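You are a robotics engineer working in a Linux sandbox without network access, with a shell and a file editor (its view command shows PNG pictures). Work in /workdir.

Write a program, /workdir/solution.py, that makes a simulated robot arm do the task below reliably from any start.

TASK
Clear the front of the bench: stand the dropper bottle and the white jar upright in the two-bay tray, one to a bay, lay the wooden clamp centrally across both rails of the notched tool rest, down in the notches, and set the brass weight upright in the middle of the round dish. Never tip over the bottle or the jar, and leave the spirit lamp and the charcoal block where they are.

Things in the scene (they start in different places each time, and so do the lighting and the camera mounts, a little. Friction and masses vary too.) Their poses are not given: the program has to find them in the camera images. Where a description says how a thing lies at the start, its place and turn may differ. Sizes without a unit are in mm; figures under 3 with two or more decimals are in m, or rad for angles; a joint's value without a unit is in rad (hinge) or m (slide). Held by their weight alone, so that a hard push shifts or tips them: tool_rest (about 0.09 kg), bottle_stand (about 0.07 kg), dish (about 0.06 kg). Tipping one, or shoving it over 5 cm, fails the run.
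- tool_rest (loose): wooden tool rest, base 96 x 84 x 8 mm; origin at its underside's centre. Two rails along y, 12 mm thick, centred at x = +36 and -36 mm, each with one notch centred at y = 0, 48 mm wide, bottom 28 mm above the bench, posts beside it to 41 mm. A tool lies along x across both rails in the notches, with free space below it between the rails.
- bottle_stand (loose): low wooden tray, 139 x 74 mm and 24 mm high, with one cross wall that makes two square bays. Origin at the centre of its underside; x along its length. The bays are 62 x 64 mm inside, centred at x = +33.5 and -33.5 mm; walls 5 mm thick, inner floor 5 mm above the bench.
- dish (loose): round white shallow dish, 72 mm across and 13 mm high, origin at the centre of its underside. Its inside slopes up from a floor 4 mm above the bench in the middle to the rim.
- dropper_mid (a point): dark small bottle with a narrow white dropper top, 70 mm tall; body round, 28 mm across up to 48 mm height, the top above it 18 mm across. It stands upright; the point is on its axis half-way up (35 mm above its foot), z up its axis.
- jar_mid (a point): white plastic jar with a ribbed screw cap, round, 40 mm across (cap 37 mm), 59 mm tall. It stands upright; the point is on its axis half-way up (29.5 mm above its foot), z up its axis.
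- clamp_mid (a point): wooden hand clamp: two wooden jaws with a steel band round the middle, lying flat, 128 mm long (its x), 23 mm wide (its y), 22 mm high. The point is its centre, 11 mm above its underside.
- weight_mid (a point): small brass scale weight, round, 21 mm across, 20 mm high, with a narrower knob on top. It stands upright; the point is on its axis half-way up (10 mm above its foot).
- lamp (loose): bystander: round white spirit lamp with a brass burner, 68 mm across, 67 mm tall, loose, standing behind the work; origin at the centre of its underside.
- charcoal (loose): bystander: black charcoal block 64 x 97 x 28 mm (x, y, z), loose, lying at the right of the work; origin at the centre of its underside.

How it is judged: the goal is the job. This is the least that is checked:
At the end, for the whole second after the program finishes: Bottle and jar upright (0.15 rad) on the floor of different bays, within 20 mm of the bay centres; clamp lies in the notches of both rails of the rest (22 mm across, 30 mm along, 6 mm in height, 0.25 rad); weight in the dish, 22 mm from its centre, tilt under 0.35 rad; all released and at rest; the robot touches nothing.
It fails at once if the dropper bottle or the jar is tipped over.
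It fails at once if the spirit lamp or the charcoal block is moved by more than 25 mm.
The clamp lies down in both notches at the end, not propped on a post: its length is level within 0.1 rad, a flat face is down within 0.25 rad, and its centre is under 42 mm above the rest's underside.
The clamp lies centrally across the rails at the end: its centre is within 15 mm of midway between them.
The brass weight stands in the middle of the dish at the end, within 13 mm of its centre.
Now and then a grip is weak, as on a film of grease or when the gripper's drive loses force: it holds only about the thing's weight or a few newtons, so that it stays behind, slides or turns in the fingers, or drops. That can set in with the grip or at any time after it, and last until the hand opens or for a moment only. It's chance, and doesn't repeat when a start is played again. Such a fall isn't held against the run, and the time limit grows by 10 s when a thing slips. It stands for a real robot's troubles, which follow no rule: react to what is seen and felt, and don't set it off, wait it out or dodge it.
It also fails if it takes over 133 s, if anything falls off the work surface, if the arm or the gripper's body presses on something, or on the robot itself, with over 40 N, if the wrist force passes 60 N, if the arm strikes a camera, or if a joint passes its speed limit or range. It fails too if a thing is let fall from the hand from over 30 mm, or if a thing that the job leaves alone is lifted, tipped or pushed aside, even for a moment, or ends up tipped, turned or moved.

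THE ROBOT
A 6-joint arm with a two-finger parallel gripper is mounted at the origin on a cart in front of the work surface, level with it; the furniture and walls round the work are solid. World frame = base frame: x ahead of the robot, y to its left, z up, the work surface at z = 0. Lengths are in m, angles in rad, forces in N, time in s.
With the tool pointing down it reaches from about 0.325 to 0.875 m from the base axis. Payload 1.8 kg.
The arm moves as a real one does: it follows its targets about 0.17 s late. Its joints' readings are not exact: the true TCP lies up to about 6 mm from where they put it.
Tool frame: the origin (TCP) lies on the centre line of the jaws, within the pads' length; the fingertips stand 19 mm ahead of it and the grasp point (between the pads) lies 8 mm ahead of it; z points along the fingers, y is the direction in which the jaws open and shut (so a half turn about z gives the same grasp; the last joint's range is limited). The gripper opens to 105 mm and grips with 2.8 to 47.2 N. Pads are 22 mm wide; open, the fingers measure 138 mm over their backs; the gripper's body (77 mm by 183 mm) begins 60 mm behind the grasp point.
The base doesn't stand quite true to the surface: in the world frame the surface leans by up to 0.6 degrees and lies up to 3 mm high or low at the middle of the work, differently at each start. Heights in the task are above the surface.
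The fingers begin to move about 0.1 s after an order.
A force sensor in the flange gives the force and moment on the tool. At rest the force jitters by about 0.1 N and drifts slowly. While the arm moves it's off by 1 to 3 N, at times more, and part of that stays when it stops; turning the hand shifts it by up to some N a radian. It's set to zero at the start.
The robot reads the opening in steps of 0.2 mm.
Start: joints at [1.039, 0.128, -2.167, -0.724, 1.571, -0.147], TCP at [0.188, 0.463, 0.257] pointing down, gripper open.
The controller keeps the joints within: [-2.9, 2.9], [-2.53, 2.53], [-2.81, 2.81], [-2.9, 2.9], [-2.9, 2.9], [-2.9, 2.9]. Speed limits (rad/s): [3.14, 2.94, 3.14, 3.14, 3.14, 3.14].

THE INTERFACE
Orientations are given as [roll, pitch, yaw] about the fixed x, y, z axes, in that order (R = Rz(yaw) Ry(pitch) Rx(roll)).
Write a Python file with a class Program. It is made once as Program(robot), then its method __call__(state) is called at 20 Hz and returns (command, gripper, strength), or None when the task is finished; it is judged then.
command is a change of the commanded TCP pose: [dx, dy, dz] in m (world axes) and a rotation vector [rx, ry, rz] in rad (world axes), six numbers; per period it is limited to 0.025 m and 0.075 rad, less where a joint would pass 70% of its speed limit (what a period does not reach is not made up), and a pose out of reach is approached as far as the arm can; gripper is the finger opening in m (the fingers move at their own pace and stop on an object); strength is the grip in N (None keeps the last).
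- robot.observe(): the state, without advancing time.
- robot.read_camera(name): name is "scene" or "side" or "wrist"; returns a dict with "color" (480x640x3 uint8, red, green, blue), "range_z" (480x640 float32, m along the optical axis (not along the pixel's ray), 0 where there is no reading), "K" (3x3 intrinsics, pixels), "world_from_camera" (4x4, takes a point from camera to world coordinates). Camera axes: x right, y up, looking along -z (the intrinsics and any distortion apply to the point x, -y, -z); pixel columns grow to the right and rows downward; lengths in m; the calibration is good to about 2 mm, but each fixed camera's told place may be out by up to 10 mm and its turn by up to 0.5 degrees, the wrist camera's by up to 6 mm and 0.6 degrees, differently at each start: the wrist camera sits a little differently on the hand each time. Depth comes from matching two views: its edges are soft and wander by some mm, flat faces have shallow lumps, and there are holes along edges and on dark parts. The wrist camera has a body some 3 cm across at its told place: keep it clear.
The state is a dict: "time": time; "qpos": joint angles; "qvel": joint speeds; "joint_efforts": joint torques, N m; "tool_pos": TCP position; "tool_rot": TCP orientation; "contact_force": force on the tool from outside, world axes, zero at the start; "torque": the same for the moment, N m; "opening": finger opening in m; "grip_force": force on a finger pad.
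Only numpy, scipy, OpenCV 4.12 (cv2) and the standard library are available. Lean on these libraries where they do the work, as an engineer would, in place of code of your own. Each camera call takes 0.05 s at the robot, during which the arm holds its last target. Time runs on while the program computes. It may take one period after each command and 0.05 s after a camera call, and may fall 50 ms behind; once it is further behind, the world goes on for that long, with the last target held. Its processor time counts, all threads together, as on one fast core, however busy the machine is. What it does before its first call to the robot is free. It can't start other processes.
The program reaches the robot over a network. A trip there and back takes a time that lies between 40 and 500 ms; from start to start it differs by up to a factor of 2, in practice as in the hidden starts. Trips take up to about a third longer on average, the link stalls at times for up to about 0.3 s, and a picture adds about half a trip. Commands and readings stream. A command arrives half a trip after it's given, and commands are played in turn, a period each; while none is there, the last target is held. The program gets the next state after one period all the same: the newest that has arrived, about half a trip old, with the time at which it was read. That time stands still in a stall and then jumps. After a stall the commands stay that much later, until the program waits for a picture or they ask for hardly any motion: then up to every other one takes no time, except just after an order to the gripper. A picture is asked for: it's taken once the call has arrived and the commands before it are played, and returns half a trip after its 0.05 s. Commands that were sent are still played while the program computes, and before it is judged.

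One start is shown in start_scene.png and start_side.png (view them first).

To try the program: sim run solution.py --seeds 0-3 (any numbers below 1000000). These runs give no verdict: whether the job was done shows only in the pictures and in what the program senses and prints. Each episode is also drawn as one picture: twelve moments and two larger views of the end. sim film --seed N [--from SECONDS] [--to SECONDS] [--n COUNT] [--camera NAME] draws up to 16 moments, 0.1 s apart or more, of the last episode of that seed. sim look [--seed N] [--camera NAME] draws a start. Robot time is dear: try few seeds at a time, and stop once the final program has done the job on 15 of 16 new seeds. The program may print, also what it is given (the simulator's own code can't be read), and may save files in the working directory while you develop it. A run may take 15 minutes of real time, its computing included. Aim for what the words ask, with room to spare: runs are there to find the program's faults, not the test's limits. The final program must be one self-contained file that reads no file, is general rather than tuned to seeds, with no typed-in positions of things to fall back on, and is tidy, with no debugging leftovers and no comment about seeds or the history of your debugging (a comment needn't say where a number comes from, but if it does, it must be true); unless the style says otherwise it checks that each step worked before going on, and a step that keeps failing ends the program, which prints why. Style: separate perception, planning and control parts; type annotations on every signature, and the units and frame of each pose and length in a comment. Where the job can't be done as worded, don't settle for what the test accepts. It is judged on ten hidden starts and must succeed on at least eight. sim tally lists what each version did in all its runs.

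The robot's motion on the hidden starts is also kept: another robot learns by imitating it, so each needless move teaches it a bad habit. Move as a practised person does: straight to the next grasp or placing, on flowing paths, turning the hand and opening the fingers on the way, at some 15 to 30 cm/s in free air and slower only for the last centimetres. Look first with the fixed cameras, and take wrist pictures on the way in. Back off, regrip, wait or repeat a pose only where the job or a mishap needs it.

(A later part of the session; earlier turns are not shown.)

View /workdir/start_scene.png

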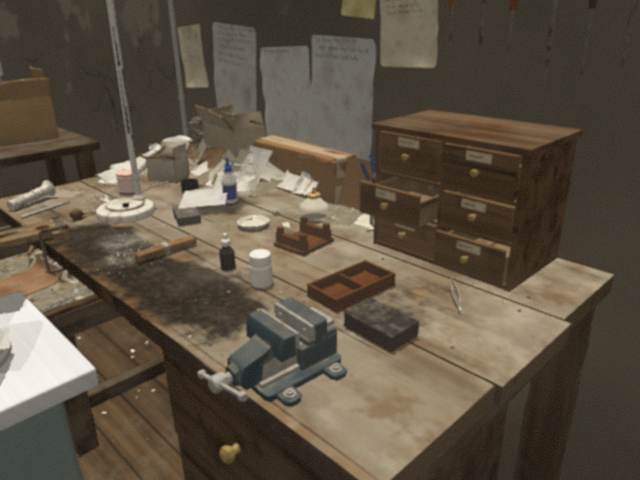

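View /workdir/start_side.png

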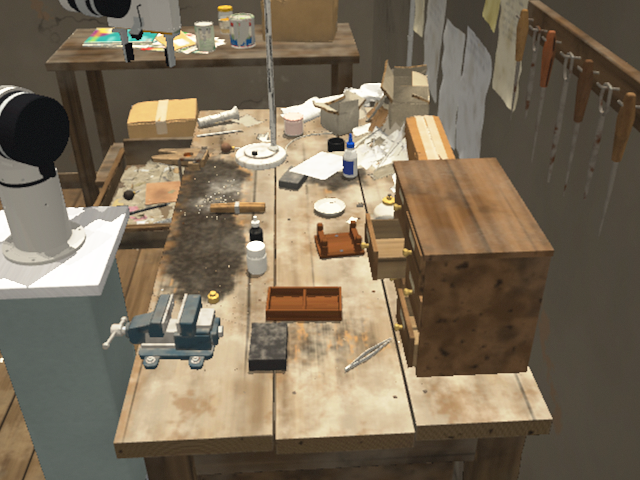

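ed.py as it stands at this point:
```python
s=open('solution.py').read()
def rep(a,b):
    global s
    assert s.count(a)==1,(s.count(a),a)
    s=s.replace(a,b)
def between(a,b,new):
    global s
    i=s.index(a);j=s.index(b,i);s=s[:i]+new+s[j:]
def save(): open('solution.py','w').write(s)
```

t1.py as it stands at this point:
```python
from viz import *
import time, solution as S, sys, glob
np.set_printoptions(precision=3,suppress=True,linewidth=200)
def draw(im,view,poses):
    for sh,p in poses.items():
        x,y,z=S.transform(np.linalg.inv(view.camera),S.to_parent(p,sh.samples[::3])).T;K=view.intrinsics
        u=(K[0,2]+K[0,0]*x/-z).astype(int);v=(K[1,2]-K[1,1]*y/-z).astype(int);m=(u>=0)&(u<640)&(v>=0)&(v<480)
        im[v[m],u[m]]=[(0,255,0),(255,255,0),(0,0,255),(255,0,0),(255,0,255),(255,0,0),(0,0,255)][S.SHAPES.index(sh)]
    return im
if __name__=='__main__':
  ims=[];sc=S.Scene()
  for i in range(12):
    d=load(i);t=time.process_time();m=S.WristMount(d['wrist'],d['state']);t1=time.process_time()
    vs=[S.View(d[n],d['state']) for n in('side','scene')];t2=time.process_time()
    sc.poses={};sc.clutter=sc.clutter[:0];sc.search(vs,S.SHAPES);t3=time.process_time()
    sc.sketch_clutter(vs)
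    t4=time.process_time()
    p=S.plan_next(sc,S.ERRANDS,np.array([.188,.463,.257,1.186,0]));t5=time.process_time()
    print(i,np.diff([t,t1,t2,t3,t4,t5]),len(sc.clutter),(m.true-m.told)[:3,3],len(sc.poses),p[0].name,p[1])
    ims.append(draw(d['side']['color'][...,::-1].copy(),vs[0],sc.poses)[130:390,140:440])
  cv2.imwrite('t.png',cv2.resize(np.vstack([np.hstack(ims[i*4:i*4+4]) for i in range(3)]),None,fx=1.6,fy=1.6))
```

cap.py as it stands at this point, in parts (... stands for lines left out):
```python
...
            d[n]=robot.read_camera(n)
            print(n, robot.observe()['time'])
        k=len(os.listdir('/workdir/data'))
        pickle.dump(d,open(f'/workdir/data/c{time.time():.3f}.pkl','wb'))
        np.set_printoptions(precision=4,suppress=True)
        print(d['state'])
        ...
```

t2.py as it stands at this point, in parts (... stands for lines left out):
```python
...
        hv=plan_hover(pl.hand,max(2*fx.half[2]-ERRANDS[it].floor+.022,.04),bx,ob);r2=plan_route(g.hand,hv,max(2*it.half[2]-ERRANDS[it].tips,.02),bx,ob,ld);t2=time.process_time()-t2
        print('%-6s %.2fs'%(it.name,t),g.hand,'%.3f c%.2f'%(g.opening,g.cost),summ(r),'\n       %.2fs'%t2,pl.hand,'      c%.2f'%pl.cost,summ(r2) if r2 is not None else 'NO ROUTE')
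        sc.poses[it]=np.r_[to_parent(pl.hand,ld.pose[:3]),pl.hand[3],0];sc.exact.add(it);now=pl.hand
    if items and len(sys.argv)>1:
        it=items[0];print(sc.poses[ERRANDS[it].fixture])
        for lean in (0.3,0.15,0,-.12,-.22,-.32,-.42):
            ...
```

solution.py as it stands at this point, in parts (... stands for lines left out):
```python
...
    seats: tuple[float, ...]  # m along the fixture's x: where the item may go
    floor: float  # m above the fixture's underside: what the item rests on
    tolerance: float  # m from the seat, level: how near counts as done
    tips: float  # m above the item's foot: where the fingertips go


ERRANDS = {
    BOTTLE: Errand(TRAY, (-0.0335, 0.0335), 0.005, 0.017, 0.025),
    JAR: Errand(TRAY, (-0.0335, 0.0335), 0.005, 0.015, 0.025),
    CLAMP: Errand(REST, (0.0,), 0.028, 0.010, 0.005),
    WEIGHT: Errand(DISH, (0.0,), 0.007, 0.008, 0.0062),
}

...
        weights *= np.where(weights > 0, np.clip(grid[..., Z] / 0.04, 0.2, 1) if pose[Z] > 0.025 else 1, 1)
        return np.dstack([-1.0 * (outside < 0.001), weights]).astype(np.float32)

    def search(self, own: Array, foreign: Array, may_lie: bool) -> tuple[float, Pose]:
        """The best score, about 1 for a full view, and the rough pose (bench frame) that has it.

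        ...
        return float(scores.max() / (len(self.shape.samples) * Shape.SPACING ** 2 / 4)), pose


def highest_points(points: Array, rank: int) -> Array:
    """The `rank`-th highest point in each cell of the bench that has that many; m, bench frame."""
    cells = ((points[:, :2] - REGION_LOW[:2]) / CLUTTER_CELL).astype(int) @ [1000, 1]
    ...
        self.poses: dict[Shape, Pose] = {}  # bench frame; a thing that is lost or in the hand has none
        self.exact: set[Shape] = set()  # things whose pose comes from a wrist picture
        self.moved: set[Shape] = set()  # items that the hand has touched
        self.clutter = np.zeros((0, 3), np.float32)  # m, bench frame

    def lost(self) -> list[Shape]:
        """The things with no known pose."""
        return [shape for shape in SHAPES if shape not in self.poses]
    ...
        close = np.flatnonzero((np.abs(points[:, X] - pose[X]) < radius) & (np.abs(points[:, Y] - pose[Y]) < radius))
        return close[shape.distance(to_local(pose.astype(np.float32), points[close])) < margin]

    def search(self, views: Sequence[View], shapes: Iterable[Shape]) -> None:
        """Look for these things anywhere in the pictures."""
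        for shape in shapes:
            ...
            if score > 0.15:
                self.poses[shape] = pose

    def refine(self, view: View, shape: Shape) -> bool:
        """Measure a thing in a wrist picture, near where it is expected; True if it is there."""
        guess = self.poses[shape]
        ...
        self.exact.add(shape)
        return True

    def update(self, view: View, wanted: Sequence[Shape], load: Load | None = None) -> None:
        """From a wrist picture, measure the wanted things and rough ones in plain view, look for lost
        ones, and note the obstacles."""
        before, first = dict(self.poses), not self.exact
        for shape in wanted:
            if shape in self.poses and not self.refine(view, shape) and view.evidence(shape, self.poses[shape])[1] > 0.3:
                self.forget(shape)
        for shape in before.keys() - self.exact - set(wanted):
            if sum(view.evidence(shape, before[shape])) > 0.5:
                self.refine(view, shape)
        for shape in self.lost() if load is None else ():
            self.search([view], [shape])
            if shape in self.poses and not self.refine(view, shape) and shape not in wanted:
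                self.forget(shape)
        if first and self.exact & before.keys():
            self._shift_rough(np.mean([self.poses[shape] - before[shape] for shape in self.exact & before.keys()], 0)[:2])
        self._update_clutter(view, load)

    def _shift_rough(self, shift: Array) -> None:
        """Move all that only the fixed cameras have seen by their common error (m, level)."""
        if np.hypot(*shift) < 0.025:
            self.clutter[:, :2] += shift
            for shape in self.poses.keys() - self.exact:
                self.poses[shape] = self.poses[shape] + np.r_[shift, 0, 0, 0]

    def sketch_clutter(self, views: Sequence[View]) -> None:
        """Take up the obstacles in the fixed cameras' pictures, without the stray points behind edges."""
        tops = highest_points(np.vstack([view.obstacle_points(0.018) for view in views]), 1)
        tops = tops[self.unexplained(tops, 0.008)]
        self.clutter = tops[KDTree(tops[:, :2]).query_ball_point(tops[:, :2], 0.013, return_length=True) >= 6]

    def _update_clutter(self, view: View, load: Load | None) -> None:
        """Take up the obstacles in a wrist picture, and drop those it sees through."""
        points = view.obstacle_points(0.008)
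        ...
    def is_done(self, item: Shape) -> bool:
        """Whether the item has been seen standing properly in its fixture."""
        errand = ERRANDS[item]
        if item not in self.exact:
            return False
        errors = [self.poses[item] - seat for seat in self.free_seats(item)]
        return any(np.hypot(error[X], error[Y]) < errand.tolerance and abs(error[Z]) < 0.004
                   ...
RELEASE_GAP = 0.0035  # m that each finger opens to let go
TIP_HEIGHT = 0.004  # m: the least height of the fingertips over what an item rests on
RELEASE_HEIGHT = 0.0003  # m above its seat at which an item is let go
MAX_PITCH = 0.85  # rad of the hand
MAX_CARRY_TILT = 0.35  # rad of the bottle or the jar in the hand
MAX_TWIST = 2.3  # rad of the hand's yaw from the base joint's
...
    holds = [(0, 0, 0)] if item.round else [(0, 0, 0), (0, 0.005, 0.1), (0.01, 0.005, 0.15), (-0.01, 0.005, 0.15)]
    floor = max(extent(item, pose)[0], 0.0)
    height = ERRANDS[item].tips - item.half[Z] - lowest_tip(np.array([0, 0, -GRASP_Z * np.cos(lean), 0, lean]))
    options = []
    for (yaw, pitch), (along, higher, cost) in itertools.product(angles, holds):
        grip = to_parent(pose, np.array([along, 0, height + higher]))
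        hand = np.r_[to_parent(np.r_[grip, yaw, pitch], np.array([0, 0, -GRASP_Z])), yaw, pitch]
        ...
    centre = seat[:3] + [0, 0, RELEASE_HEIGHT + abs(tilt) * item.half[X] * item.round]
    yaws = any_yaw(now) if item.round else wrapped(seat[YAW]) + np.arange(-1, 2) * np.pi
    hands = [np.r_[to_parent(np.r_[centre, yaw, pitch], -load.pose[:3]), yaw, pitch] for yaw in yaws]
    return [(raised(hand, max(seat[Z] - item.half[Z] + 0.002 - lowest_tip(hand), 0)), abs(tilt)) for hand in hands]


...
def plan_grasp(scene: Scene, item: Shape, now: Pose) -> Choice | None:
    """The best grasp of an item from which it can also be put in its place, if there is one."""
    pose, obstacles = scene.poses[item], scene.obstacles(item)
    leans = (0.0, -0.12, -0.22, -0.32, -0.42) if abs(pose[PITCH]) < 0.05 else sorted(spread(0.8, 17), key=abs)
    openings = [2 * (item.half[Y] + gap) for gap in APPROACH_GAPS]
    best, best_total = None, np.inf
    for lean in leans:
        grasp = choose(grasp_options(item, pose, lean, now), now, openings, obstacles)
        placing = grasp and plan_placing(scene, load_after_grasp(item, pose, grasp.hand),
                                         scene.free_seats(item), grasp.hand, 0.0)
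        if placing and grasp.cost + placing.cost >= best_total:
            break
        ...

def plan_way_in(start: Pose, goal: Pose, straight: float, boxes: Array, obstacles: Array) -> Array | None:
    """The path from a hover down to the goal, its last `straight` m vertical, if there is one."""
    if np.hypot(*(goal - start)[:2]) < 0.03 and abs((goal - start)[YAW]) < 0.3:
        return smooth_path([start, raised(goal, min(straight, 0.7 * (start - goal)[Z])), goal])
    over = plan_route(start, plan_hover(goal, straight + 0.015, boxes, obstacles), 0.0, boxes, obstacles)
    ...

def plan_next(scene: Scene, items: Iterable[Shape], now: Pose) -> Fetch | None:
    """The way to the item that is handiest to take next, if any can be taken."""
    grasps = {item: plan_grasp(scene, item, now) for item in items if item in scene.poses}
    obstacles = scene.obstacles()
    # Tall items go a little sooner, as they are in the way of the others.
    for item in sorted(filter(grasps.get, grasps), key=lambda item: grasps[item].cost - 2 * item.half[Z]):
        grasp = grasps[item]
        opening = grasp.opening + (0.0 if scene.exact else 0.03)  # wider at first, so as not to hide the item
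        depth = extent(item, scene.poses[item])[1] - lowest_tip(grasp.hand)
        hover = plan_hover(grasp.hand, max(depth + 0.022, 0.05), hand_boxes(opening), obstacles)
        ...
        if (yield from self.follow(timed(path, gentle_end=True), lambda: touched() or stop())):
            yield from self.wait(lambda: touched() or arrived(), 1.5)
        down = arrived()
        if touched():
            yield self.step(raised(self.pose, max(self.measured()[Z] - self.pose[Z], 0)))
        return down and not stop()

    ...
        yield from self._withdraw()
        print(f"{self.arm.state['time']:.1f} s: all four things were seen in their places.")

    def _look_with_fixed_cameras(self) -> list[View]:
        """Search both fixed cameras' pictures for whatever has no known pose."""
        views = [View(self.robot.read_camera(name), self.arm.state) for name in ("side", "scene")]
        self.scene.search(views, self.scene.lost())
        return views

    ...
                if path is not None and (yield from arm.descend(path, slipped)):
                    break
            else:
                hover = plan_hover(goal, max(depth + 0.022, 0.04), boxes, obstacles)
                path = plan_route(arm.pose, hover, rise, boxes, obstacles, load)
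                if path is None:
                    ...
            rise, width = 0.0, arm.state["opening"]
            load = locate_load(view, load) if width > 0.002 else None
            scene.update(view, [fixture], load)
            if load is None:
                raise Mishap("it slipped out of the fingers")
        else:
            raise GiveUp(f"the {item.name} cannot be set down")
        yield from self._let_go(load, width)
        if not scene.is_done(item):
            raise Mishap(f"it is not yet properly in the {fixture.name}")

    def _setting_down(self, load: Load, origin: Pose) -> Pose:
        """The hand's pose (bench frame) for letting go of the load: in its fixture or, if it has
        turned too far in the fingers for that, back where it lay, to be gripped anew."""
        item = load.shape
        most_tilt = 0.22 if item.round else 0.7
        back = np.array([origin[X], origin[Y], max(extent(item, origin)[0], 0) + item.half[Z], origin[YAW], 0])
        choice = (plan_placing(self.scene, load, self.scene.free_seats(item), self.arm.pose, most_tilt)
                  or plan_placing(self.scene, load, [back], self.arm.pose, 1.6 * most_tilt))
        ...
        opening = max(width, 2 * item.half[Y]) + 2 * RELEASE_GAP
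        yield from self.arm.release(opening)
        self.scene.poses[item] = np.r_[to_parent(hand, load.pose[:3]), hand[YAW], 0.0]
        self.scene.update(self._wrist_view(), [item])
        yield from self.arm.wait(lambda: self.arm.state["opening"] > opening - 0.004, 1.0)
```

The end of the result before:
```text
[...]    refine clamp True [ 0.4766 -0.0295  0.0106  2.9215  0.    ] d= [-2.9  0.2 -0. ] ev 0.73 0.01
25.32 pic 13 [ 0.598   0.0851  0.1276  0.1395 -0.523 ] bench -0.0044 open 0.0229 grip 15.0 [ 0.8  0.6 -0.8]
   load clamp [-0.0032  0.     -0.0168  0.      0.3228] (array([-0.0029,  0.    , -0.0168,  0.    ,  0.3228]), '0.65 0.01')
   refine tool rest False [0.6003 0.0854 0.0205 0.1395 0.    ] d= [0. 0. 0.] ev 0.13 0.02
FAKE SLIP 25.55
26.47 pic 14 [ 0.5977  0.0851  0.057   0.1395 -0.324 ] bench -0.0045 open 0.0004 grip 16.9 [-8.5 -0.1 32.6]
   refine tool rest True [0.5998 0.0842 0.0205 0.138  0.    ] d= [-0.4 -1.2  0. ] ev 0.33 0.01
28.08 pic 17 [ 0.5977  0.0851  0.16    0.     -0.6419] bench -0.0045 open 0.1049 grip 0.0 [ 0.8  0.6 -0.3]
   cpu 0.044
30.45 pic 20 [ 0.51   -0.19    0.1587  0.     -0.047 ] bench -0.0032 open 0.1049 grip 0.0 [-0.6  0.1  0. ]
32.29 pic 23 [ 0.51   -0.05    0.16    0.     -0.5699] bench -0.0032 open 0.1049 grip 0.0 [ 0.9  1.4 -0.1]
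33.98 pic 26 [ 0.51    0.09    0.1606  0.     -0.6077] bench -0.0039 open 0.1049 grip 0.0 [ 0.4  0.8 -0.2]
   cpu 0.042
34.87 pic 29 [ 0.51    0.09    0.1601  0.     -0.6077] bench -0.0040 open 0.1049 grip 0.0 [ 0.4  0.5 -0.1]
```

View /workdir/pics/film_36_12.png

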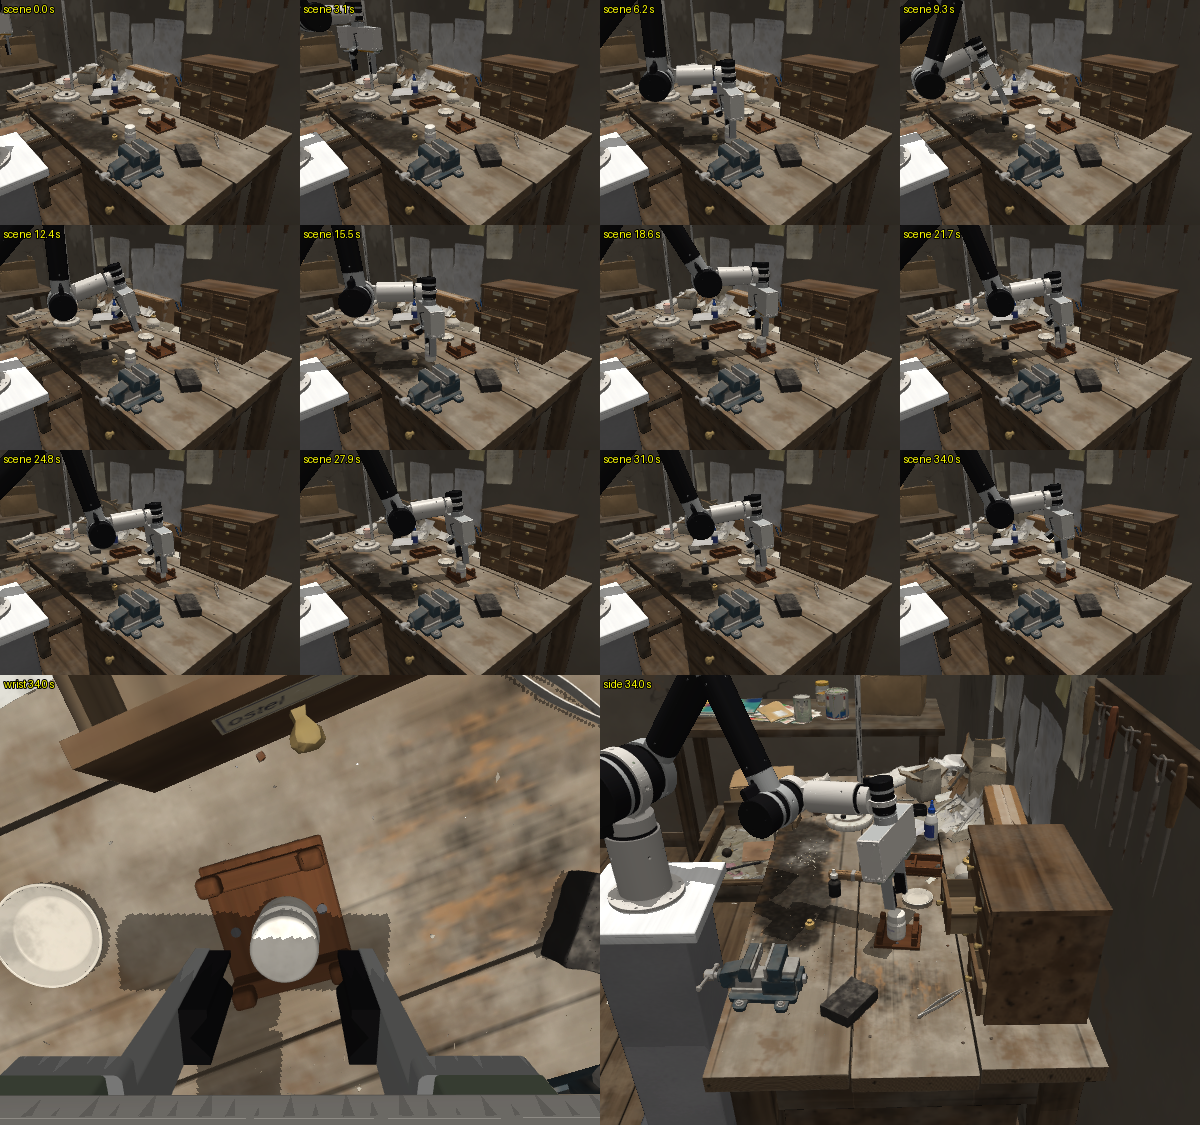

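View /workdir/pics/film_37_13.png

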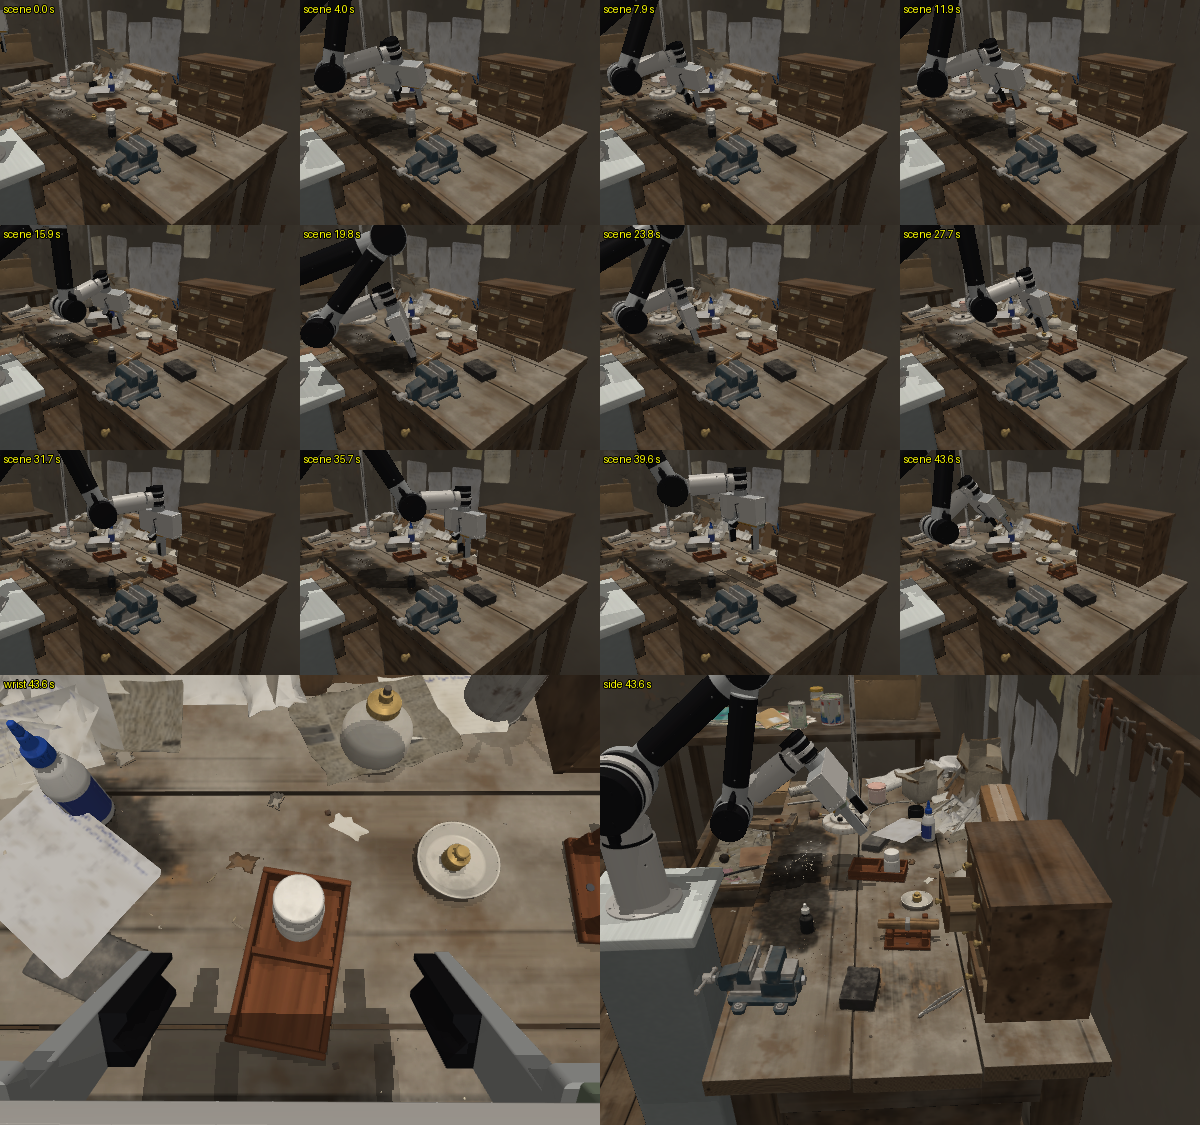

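```bash
cd /workdir; cat > p15.py <<'E'
from ed import *
between("    def search(self, own","def highest_points",'''    def search(self, own: Array, foreign: Array, fallen: bool) -> tuple[float, Pose]:
        """The best score, about 1 for a full view, and the rough pose (bench frame) that has it.

        `own` and `foreign` are the vote grids of the thing's colour and of all others. A thing that
        may have `fallen` is also looked for on its side, and on top of other things.
        """
        first, last = ((np.array([WORK_LOW, WORK_HIGH]) - REGION_LOW[:2]) / VOTE_CELL[:2]).astype(int)
        best, found = -np.inf, np.zeros(5)
        for lift in (0, 2, 3) if fallen else (0,):  # layers
            layers = lift + int(2 * self.shape.half[Z] / VOTE_CELL[Z]) + 1
            votes = np.dstack([foreign[..., :layers].sum(2), np.roll(own, -lift, axis=2)])
            products = np.einsum("pijk,ijk->pij", self.spectra, fft.rfft2(votes, axes=(0, 1)))
            scores = fft.irfft2(products, VOTE_SHAPE[:2])[:, first[X]:last[X], first[Y]:last[Y]]
            scores[(self.poses[:, PITCH] != 0) & (not fallen)] = 0
            if scores.max() > best:
                index, *cell = np.unravel_index(scores.argmax(), scores.shape)
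                place = REGION_LOW[:2] + (first + cell + 0.5) * VOTE_CELL[:2]
                best, found = scores.max(), raised(np.r_[place, self.poses[index, Z:]], lift * VOTE_CELL[Z])
        return float(best / (len(self.shape.samples) * Shape.SPACING ** 2 / 4)), found


''')
between("    def search(self, views","    def refine",'''    def search(self, views: Sequence[View], shapes: Sequence[Shape]) -> None:
        """Look for these lost things anywhere in the pictures."""
        points = np.vstack([view.points for view in views])
        areas = np.concatenate([view.areas for view in views])
        for colour in dict.fromkeys(shape.colour for shape in shapes):
            own = np.concatenate([view.classes[colour] for view in views])
            foreign = vote_grid(points[~own], areas[~own])
            own[own] = self.unexplained(points[own], 0.004)
            # One thing can pass for another of its colour, so they are searched for in every order.
            orders = itertools.permutations(shape for shape in shapes if shape.colour == colour)
            outcomes = [self._search_in_turn(order, points[own], areas[own], foreign) for order in orders]
            self.poses.update(max(outcomes, key=lambda outcome: outcome[0])[1])
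        self.clutter = self.clutter[self.unexplained(self.clutter, 0.008)]

    def _search_in_turn(self, shapes: Sequence[Shape], points: Array, areas: Array,
                        foreign: Array) -> tuple[float, dict[Shape, Pose]]:
        """The total score and the poses (bench frame) when each thing takes its points from the rest."""
        total, poses, areas = 0.0, {}, areas.copy()
        for shape in shapes:
            fallen = shape in self.moved
            # An item that the hand has lost is not among what stood on the bench from the start.
            new = ~np.isfinite(self.bystanders.query(points[:, :2], distance_upper_bound=0.012)[0]) if fallen else 1
            score, pose = self.finders[shape].search(vote_grid(points, areas * new), foreign, fallen)
            if score > 0.15:
                total, poses[shape] = total + score, pose
                areas[self._near(shape, pose, points, 0.01)] = 0
        return total, poses

''')
rep("        self.clutter = np.zeros((0, 3), np.float32)  # m, bench frame\n","        self.clutter = np.zeros((0, 3), np.float32)  # m, bench frame\n        self.bystanders = KDTree(self.clutter[:, :2])  # the clutter as it was at the start\n")
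rep("return_length=True) >= 6]\n","return_length=True) >= 6]\n        self.bystanders = KDTree(self.clutter[:, :2], copy_data=True)\n")
between("    def update(self","    def _shift_rough",'''    def update(self, view: View, wanted: Sequence[Shape], load: Load | None = None) -> None:
        """From a wrist picture, measure the wanted things and rough ones in plain view, look for lost
        ones, and note the obstacles."""
        before, first = dict(self.poses), not self.exact
        for shape, pose in before.items():
            if shape not in wanted and shape in self.exact:
                continue
            seen, missing = view.evidence(shape, pose)
            if shape in wanted or seen + missing > 0.5:
                if not self.refine(view, shape) and missing > max(0.15, 0.7 * seen):
                    self._doubt(shape)
        lost = [shape for shape in self.lost() if load is None or shape is not load.shape]
        if lost:
            self.search([view], lost)
        for shape in self.poses.keys() & lost:
            if not self.refine(view, shape):
                self.forget(shape)
        if first and self.exact & before.keys():
            self._shift_rough(np.mean([self.poses[shape] - before[shape] for shape in self.exact & before.keys()], 0)[:2])
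        self._update_clutter(view, load)

    def _doubt(self, shape: Shape) -> None:
        """Forget a thing that is not where it was thought, and any it may have been confused with."""
        for other in [other for other in self.poses if other.colour == shape.colour == "red" and other not in self.exact]:
            self.forget(other)
        self.forget(shape)

''')
rep("            if shape not in wanted and shape in self.exact:","            if shape not in self.poses or (shape in self.exact and shape not in wanted):")
rep("    tips: float  # m above the item's foot: where the fingertips go\n","    tips: float  # m above the item's foot: where the fingertips go\n    tilt: float  # rad: the most it may be off level when set down, and still settle\n")
rep("0.017, 0.025)","0.017, 0.025, 0.2)");rep("0.015, 0.025)","0.015, 0.025, 0.25)");rep("0.010, 0.005)","0.010, 0.005, 0.7)");rep("0.008, 0.0062)","0.008, 0.0062, 0.5)")
rep("    options = []\n    for (yaw","    if item.round and pose[PITCH]:\n        height = min(height, 0.2 * item.half[Z])\n    options = []\n    for (yaw")
rep("    return [(raised(hand, max(seat[Z] - item.half[Z] + 0.002 - lowest_tip(hand), 0)), abs(tilt)) for hand in hands]","    least_tip = seat[Z] - item.half[Z] + ERRANDS[item].tips - 0.002\n    return [(raised(hand, max(least_tip - lowest_tip(hand), 0)), abs(tilt)) for hand in hands]")
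between("    leans = (0.0, -0.12","    openings = [2",'''    if abs(pose[PITCH]) < 0.05:
        leans, most_tilt = (0.0, -0.12, -0.22, -0.32, -0.42), 0.0
    else:
        leans, most_tilt = sorted(spread(1.3, 27), key=abs), ERRANDS[item].tilt
''')
rep("scene.free_seats(item), grasp.hand, 0.0)","scene.free_seats(item), grasp.hand, most_tilt)")
rep("        most_tilt = 0.22 if item.round else 0.7\n","        most_tilt = ERRANDS[item].tilt\n")
rep("opening = grasp.opening + (0.0 if scene.exact else 0.03)  # wider at first, so as not to hide the item",'''vague = item not in scene.exact and (item in scene.moved or not scene.exact)
        opening = grasp.opening + 0.03 * vague  # wider if the fingers might hide the item''')
rep("if np.hypot(*(goal - start)[:2]) < 0.03 and","if np.hypot(*(goal - start)[:2]) < 0.045 and")
rep("hover = plan_hover(goal, max(depth + 0.022, 0.04), boxes, obstacles)","short = goal - SHORT_OF_SEAT * np.array([np.cos(goal[YAW]), np.sin(goal[YAW]), 0, 0, 0])\n                hover = plan_hover(short, max(depth + 0.024, 0.04), boxes, obstacles)")
rep("MAX_PITCH = 0.85","SHORT_OF_SEAT = 0.022  # m behind a seat from which the camera sees its fixture past the load\nMAX_PITCH = 0.85")
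rep('''            if load is None:
                raise Mishap("it slipped out of the fingers")
''','''            if load is None:
                raise Mishap("it slipped out of the fingers")
            if fixture not in scene.poses:
                self._look_with_fixed_cameras(but=item)
                hovering = False
''')
rep('''    def _look_with_fixed_cameras(self) -> list[View]:
        """Search both fixed cameras' pictures for whatever has no known pose."""''','''    def _look_with_fixed_cameras(self, but: Shape | None = None) -> list[View]:
        """Search both fixed cameras' pictures for whatever has no known pose, bar an item in the hand."""''')
rep("self.scene.search(views, self.scene.lost())","self.scene.search(views, [shape for shape in self.scene.lost() if shape is not but])")
rep("self.scene.update(self._wrist_view(), [item])","self.scene.update(self._wrist_view(), [item, ERRANDS[item].fixture])")
rep('''        if touched():
            yield self.step''','''        if touched() or stop():
            yield self.step''')
rep('''    grasps = {item: plan_grasp''','''    if scene.moved.intersection(scene.lost()):
        return None  # a dropped item could be knocked over unseen, so it must be found first
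    grasps = {item: plan_grasp''')
between("            task = f","            try:",'''            task = f"moving the {plan.item.name}" if plan else f"finding what to do with {len(items)} left"
''')
rep("        if not scene.is_done(item):\n            raise Mishap(f\"it is not yet","        if not scene.is_done(item):\n            raise Mishap(f\"it is not yet")
rep("        if item not in self.exact:\n            return False","        if not {item, errand.fixture} <= self.exact:\n            return False")
save()
E
python3 p15.py; python3 - <<'E'
import pickle,glob,shutil
# harvest start pictures from logged runs
k=12
for f in ['runs/r15620175.pkl','runs/r15703724.pkl','runs/r15790259.pkl']:
    p=pickle.load(open(f,'rb'))['pics'];pickle.dump({'wrist':p[0][1],'state':p[0][2],'side':p[1][1],'scene':p[2][1]},open(f'data/s{k}.pkl','wb'));k+=1
E
sed -i "s#f'/workdir/data/c{time.time():.3f}.pkl'#f'/workdir/data/c{time.time():.4f}.pkl'#; /print/d" cap.py; sim run cap.py --seeds 100-124 | grep -c ran; i=15; for f in $(ls data/c1*.pkl); do mv $f data/s$i.pkl; i=$((i+1)); done
cat > t1b.py <<'E'
from t1 import *
ims=[];sc=S.Scene();o=S.Scene._search_in_turn
def w(self,sh,*a):
    r=o(self,sh,*a);print('%s %.2f'%('/'.join(s.name[:3] for s in sh),r[0]),end='  ');return r
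S.Scene._search_in_turn=w
for i in range(12,40):
    d=load(i);m=S.WristMount(d['wrist'],d['state']);vs=[S.View(d[n],d['state']) for n in('side','scene')];t=time.process_time()
    sc.poses={};sc.clutter=sc.clutter[:0];sc.search(vs,S.SHAPES);print(i,len(sc.poses),'%.2f'%(time.process_time()-t),(m.true-m.told)[:3,3])
    ims.append(draw(d['side']['color'][...,::-1].copy(),vs[0],sc.poses)[150:370,170:430])
cv2.imwrite('t.png',cv2.resize(np.vstack([np.hstack(ims[i*7:i*7+7]) for i in range(4)]),None,fx=1.1,fy=1.1))
E
export OMP_NUM_THREADS=1 OPENBLAS_NUM_THREADS=1; python3 t1b.py; sed -i 's/if items and len(sys.argv)>1/if 0/' t2.py; python3 t2.py $(seq 0 39) | grep -E "^--|NO " | grep -B1 NO
```

View /workdir/t.png

```text
0
tra/too 0.61  too/tra 1.41  jar/dis 2.26  dis/jar 2.26  bot 0.52  cla 0.41  wei 0.73  12 7 0.11 [-0.001  0.001 -0.003]
tra/too 2.35  too/tra 2.35  jar/dis 2.07  dis/jar 2.07  bot 0.88  cla 0.69  wei 0.69  13 7 0.11 [ 0.002  0.004 -0.002]
tra/too 1.25  too/tra 1.25  jar/dis 2.21  dis/jar 2.21  bot 0.45  cla 0.60  wei 0.99  14 7 0.11 [ 0.004  0.003 -0.001]
ls: cannot access 'data/c1*.pkl': No such file or directory
Traceback (most recent call last):
  File "/workdir/t1b.py", line 7, in <module>
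    d=load(i);m=S.WristMount(d['wrist'],d['state']);vs=[S.View(d[n],d['state']) for n in('side','scene')];t=time.process_time()
  File "/workdir/viz.py", line 16, in load
    def load(i): return pickle.load(open(f'/workdir/data/s{i}.pkl','rb'))
                                    ~~~~^^^^^^^^^^^^^^^^^^^^^^^^^^^^^^^^
FileNotFoundError: [Errno 2] No such file or directory: '/workdir/data/s15.pkl'
Traceback (most recent call last):
  File "/workdir/t2.py", line 9, in <module>
    d=load(i);vs=[S.View(d[n],d['state']) for n in('side','scene')]
  File "/workdir/viz.py", line 16, in load
    def load(i): return pickle.load(open(f'/workdir/data/s{i}.pkl','rb'))
                                    ~~~~^^^^^^^^^^^^^^^^^^^^^^^^^^^^^^^^
FileNotFoundError: [Errno 2] No such file or directory: '/workdir/data/s15.pkl'
```

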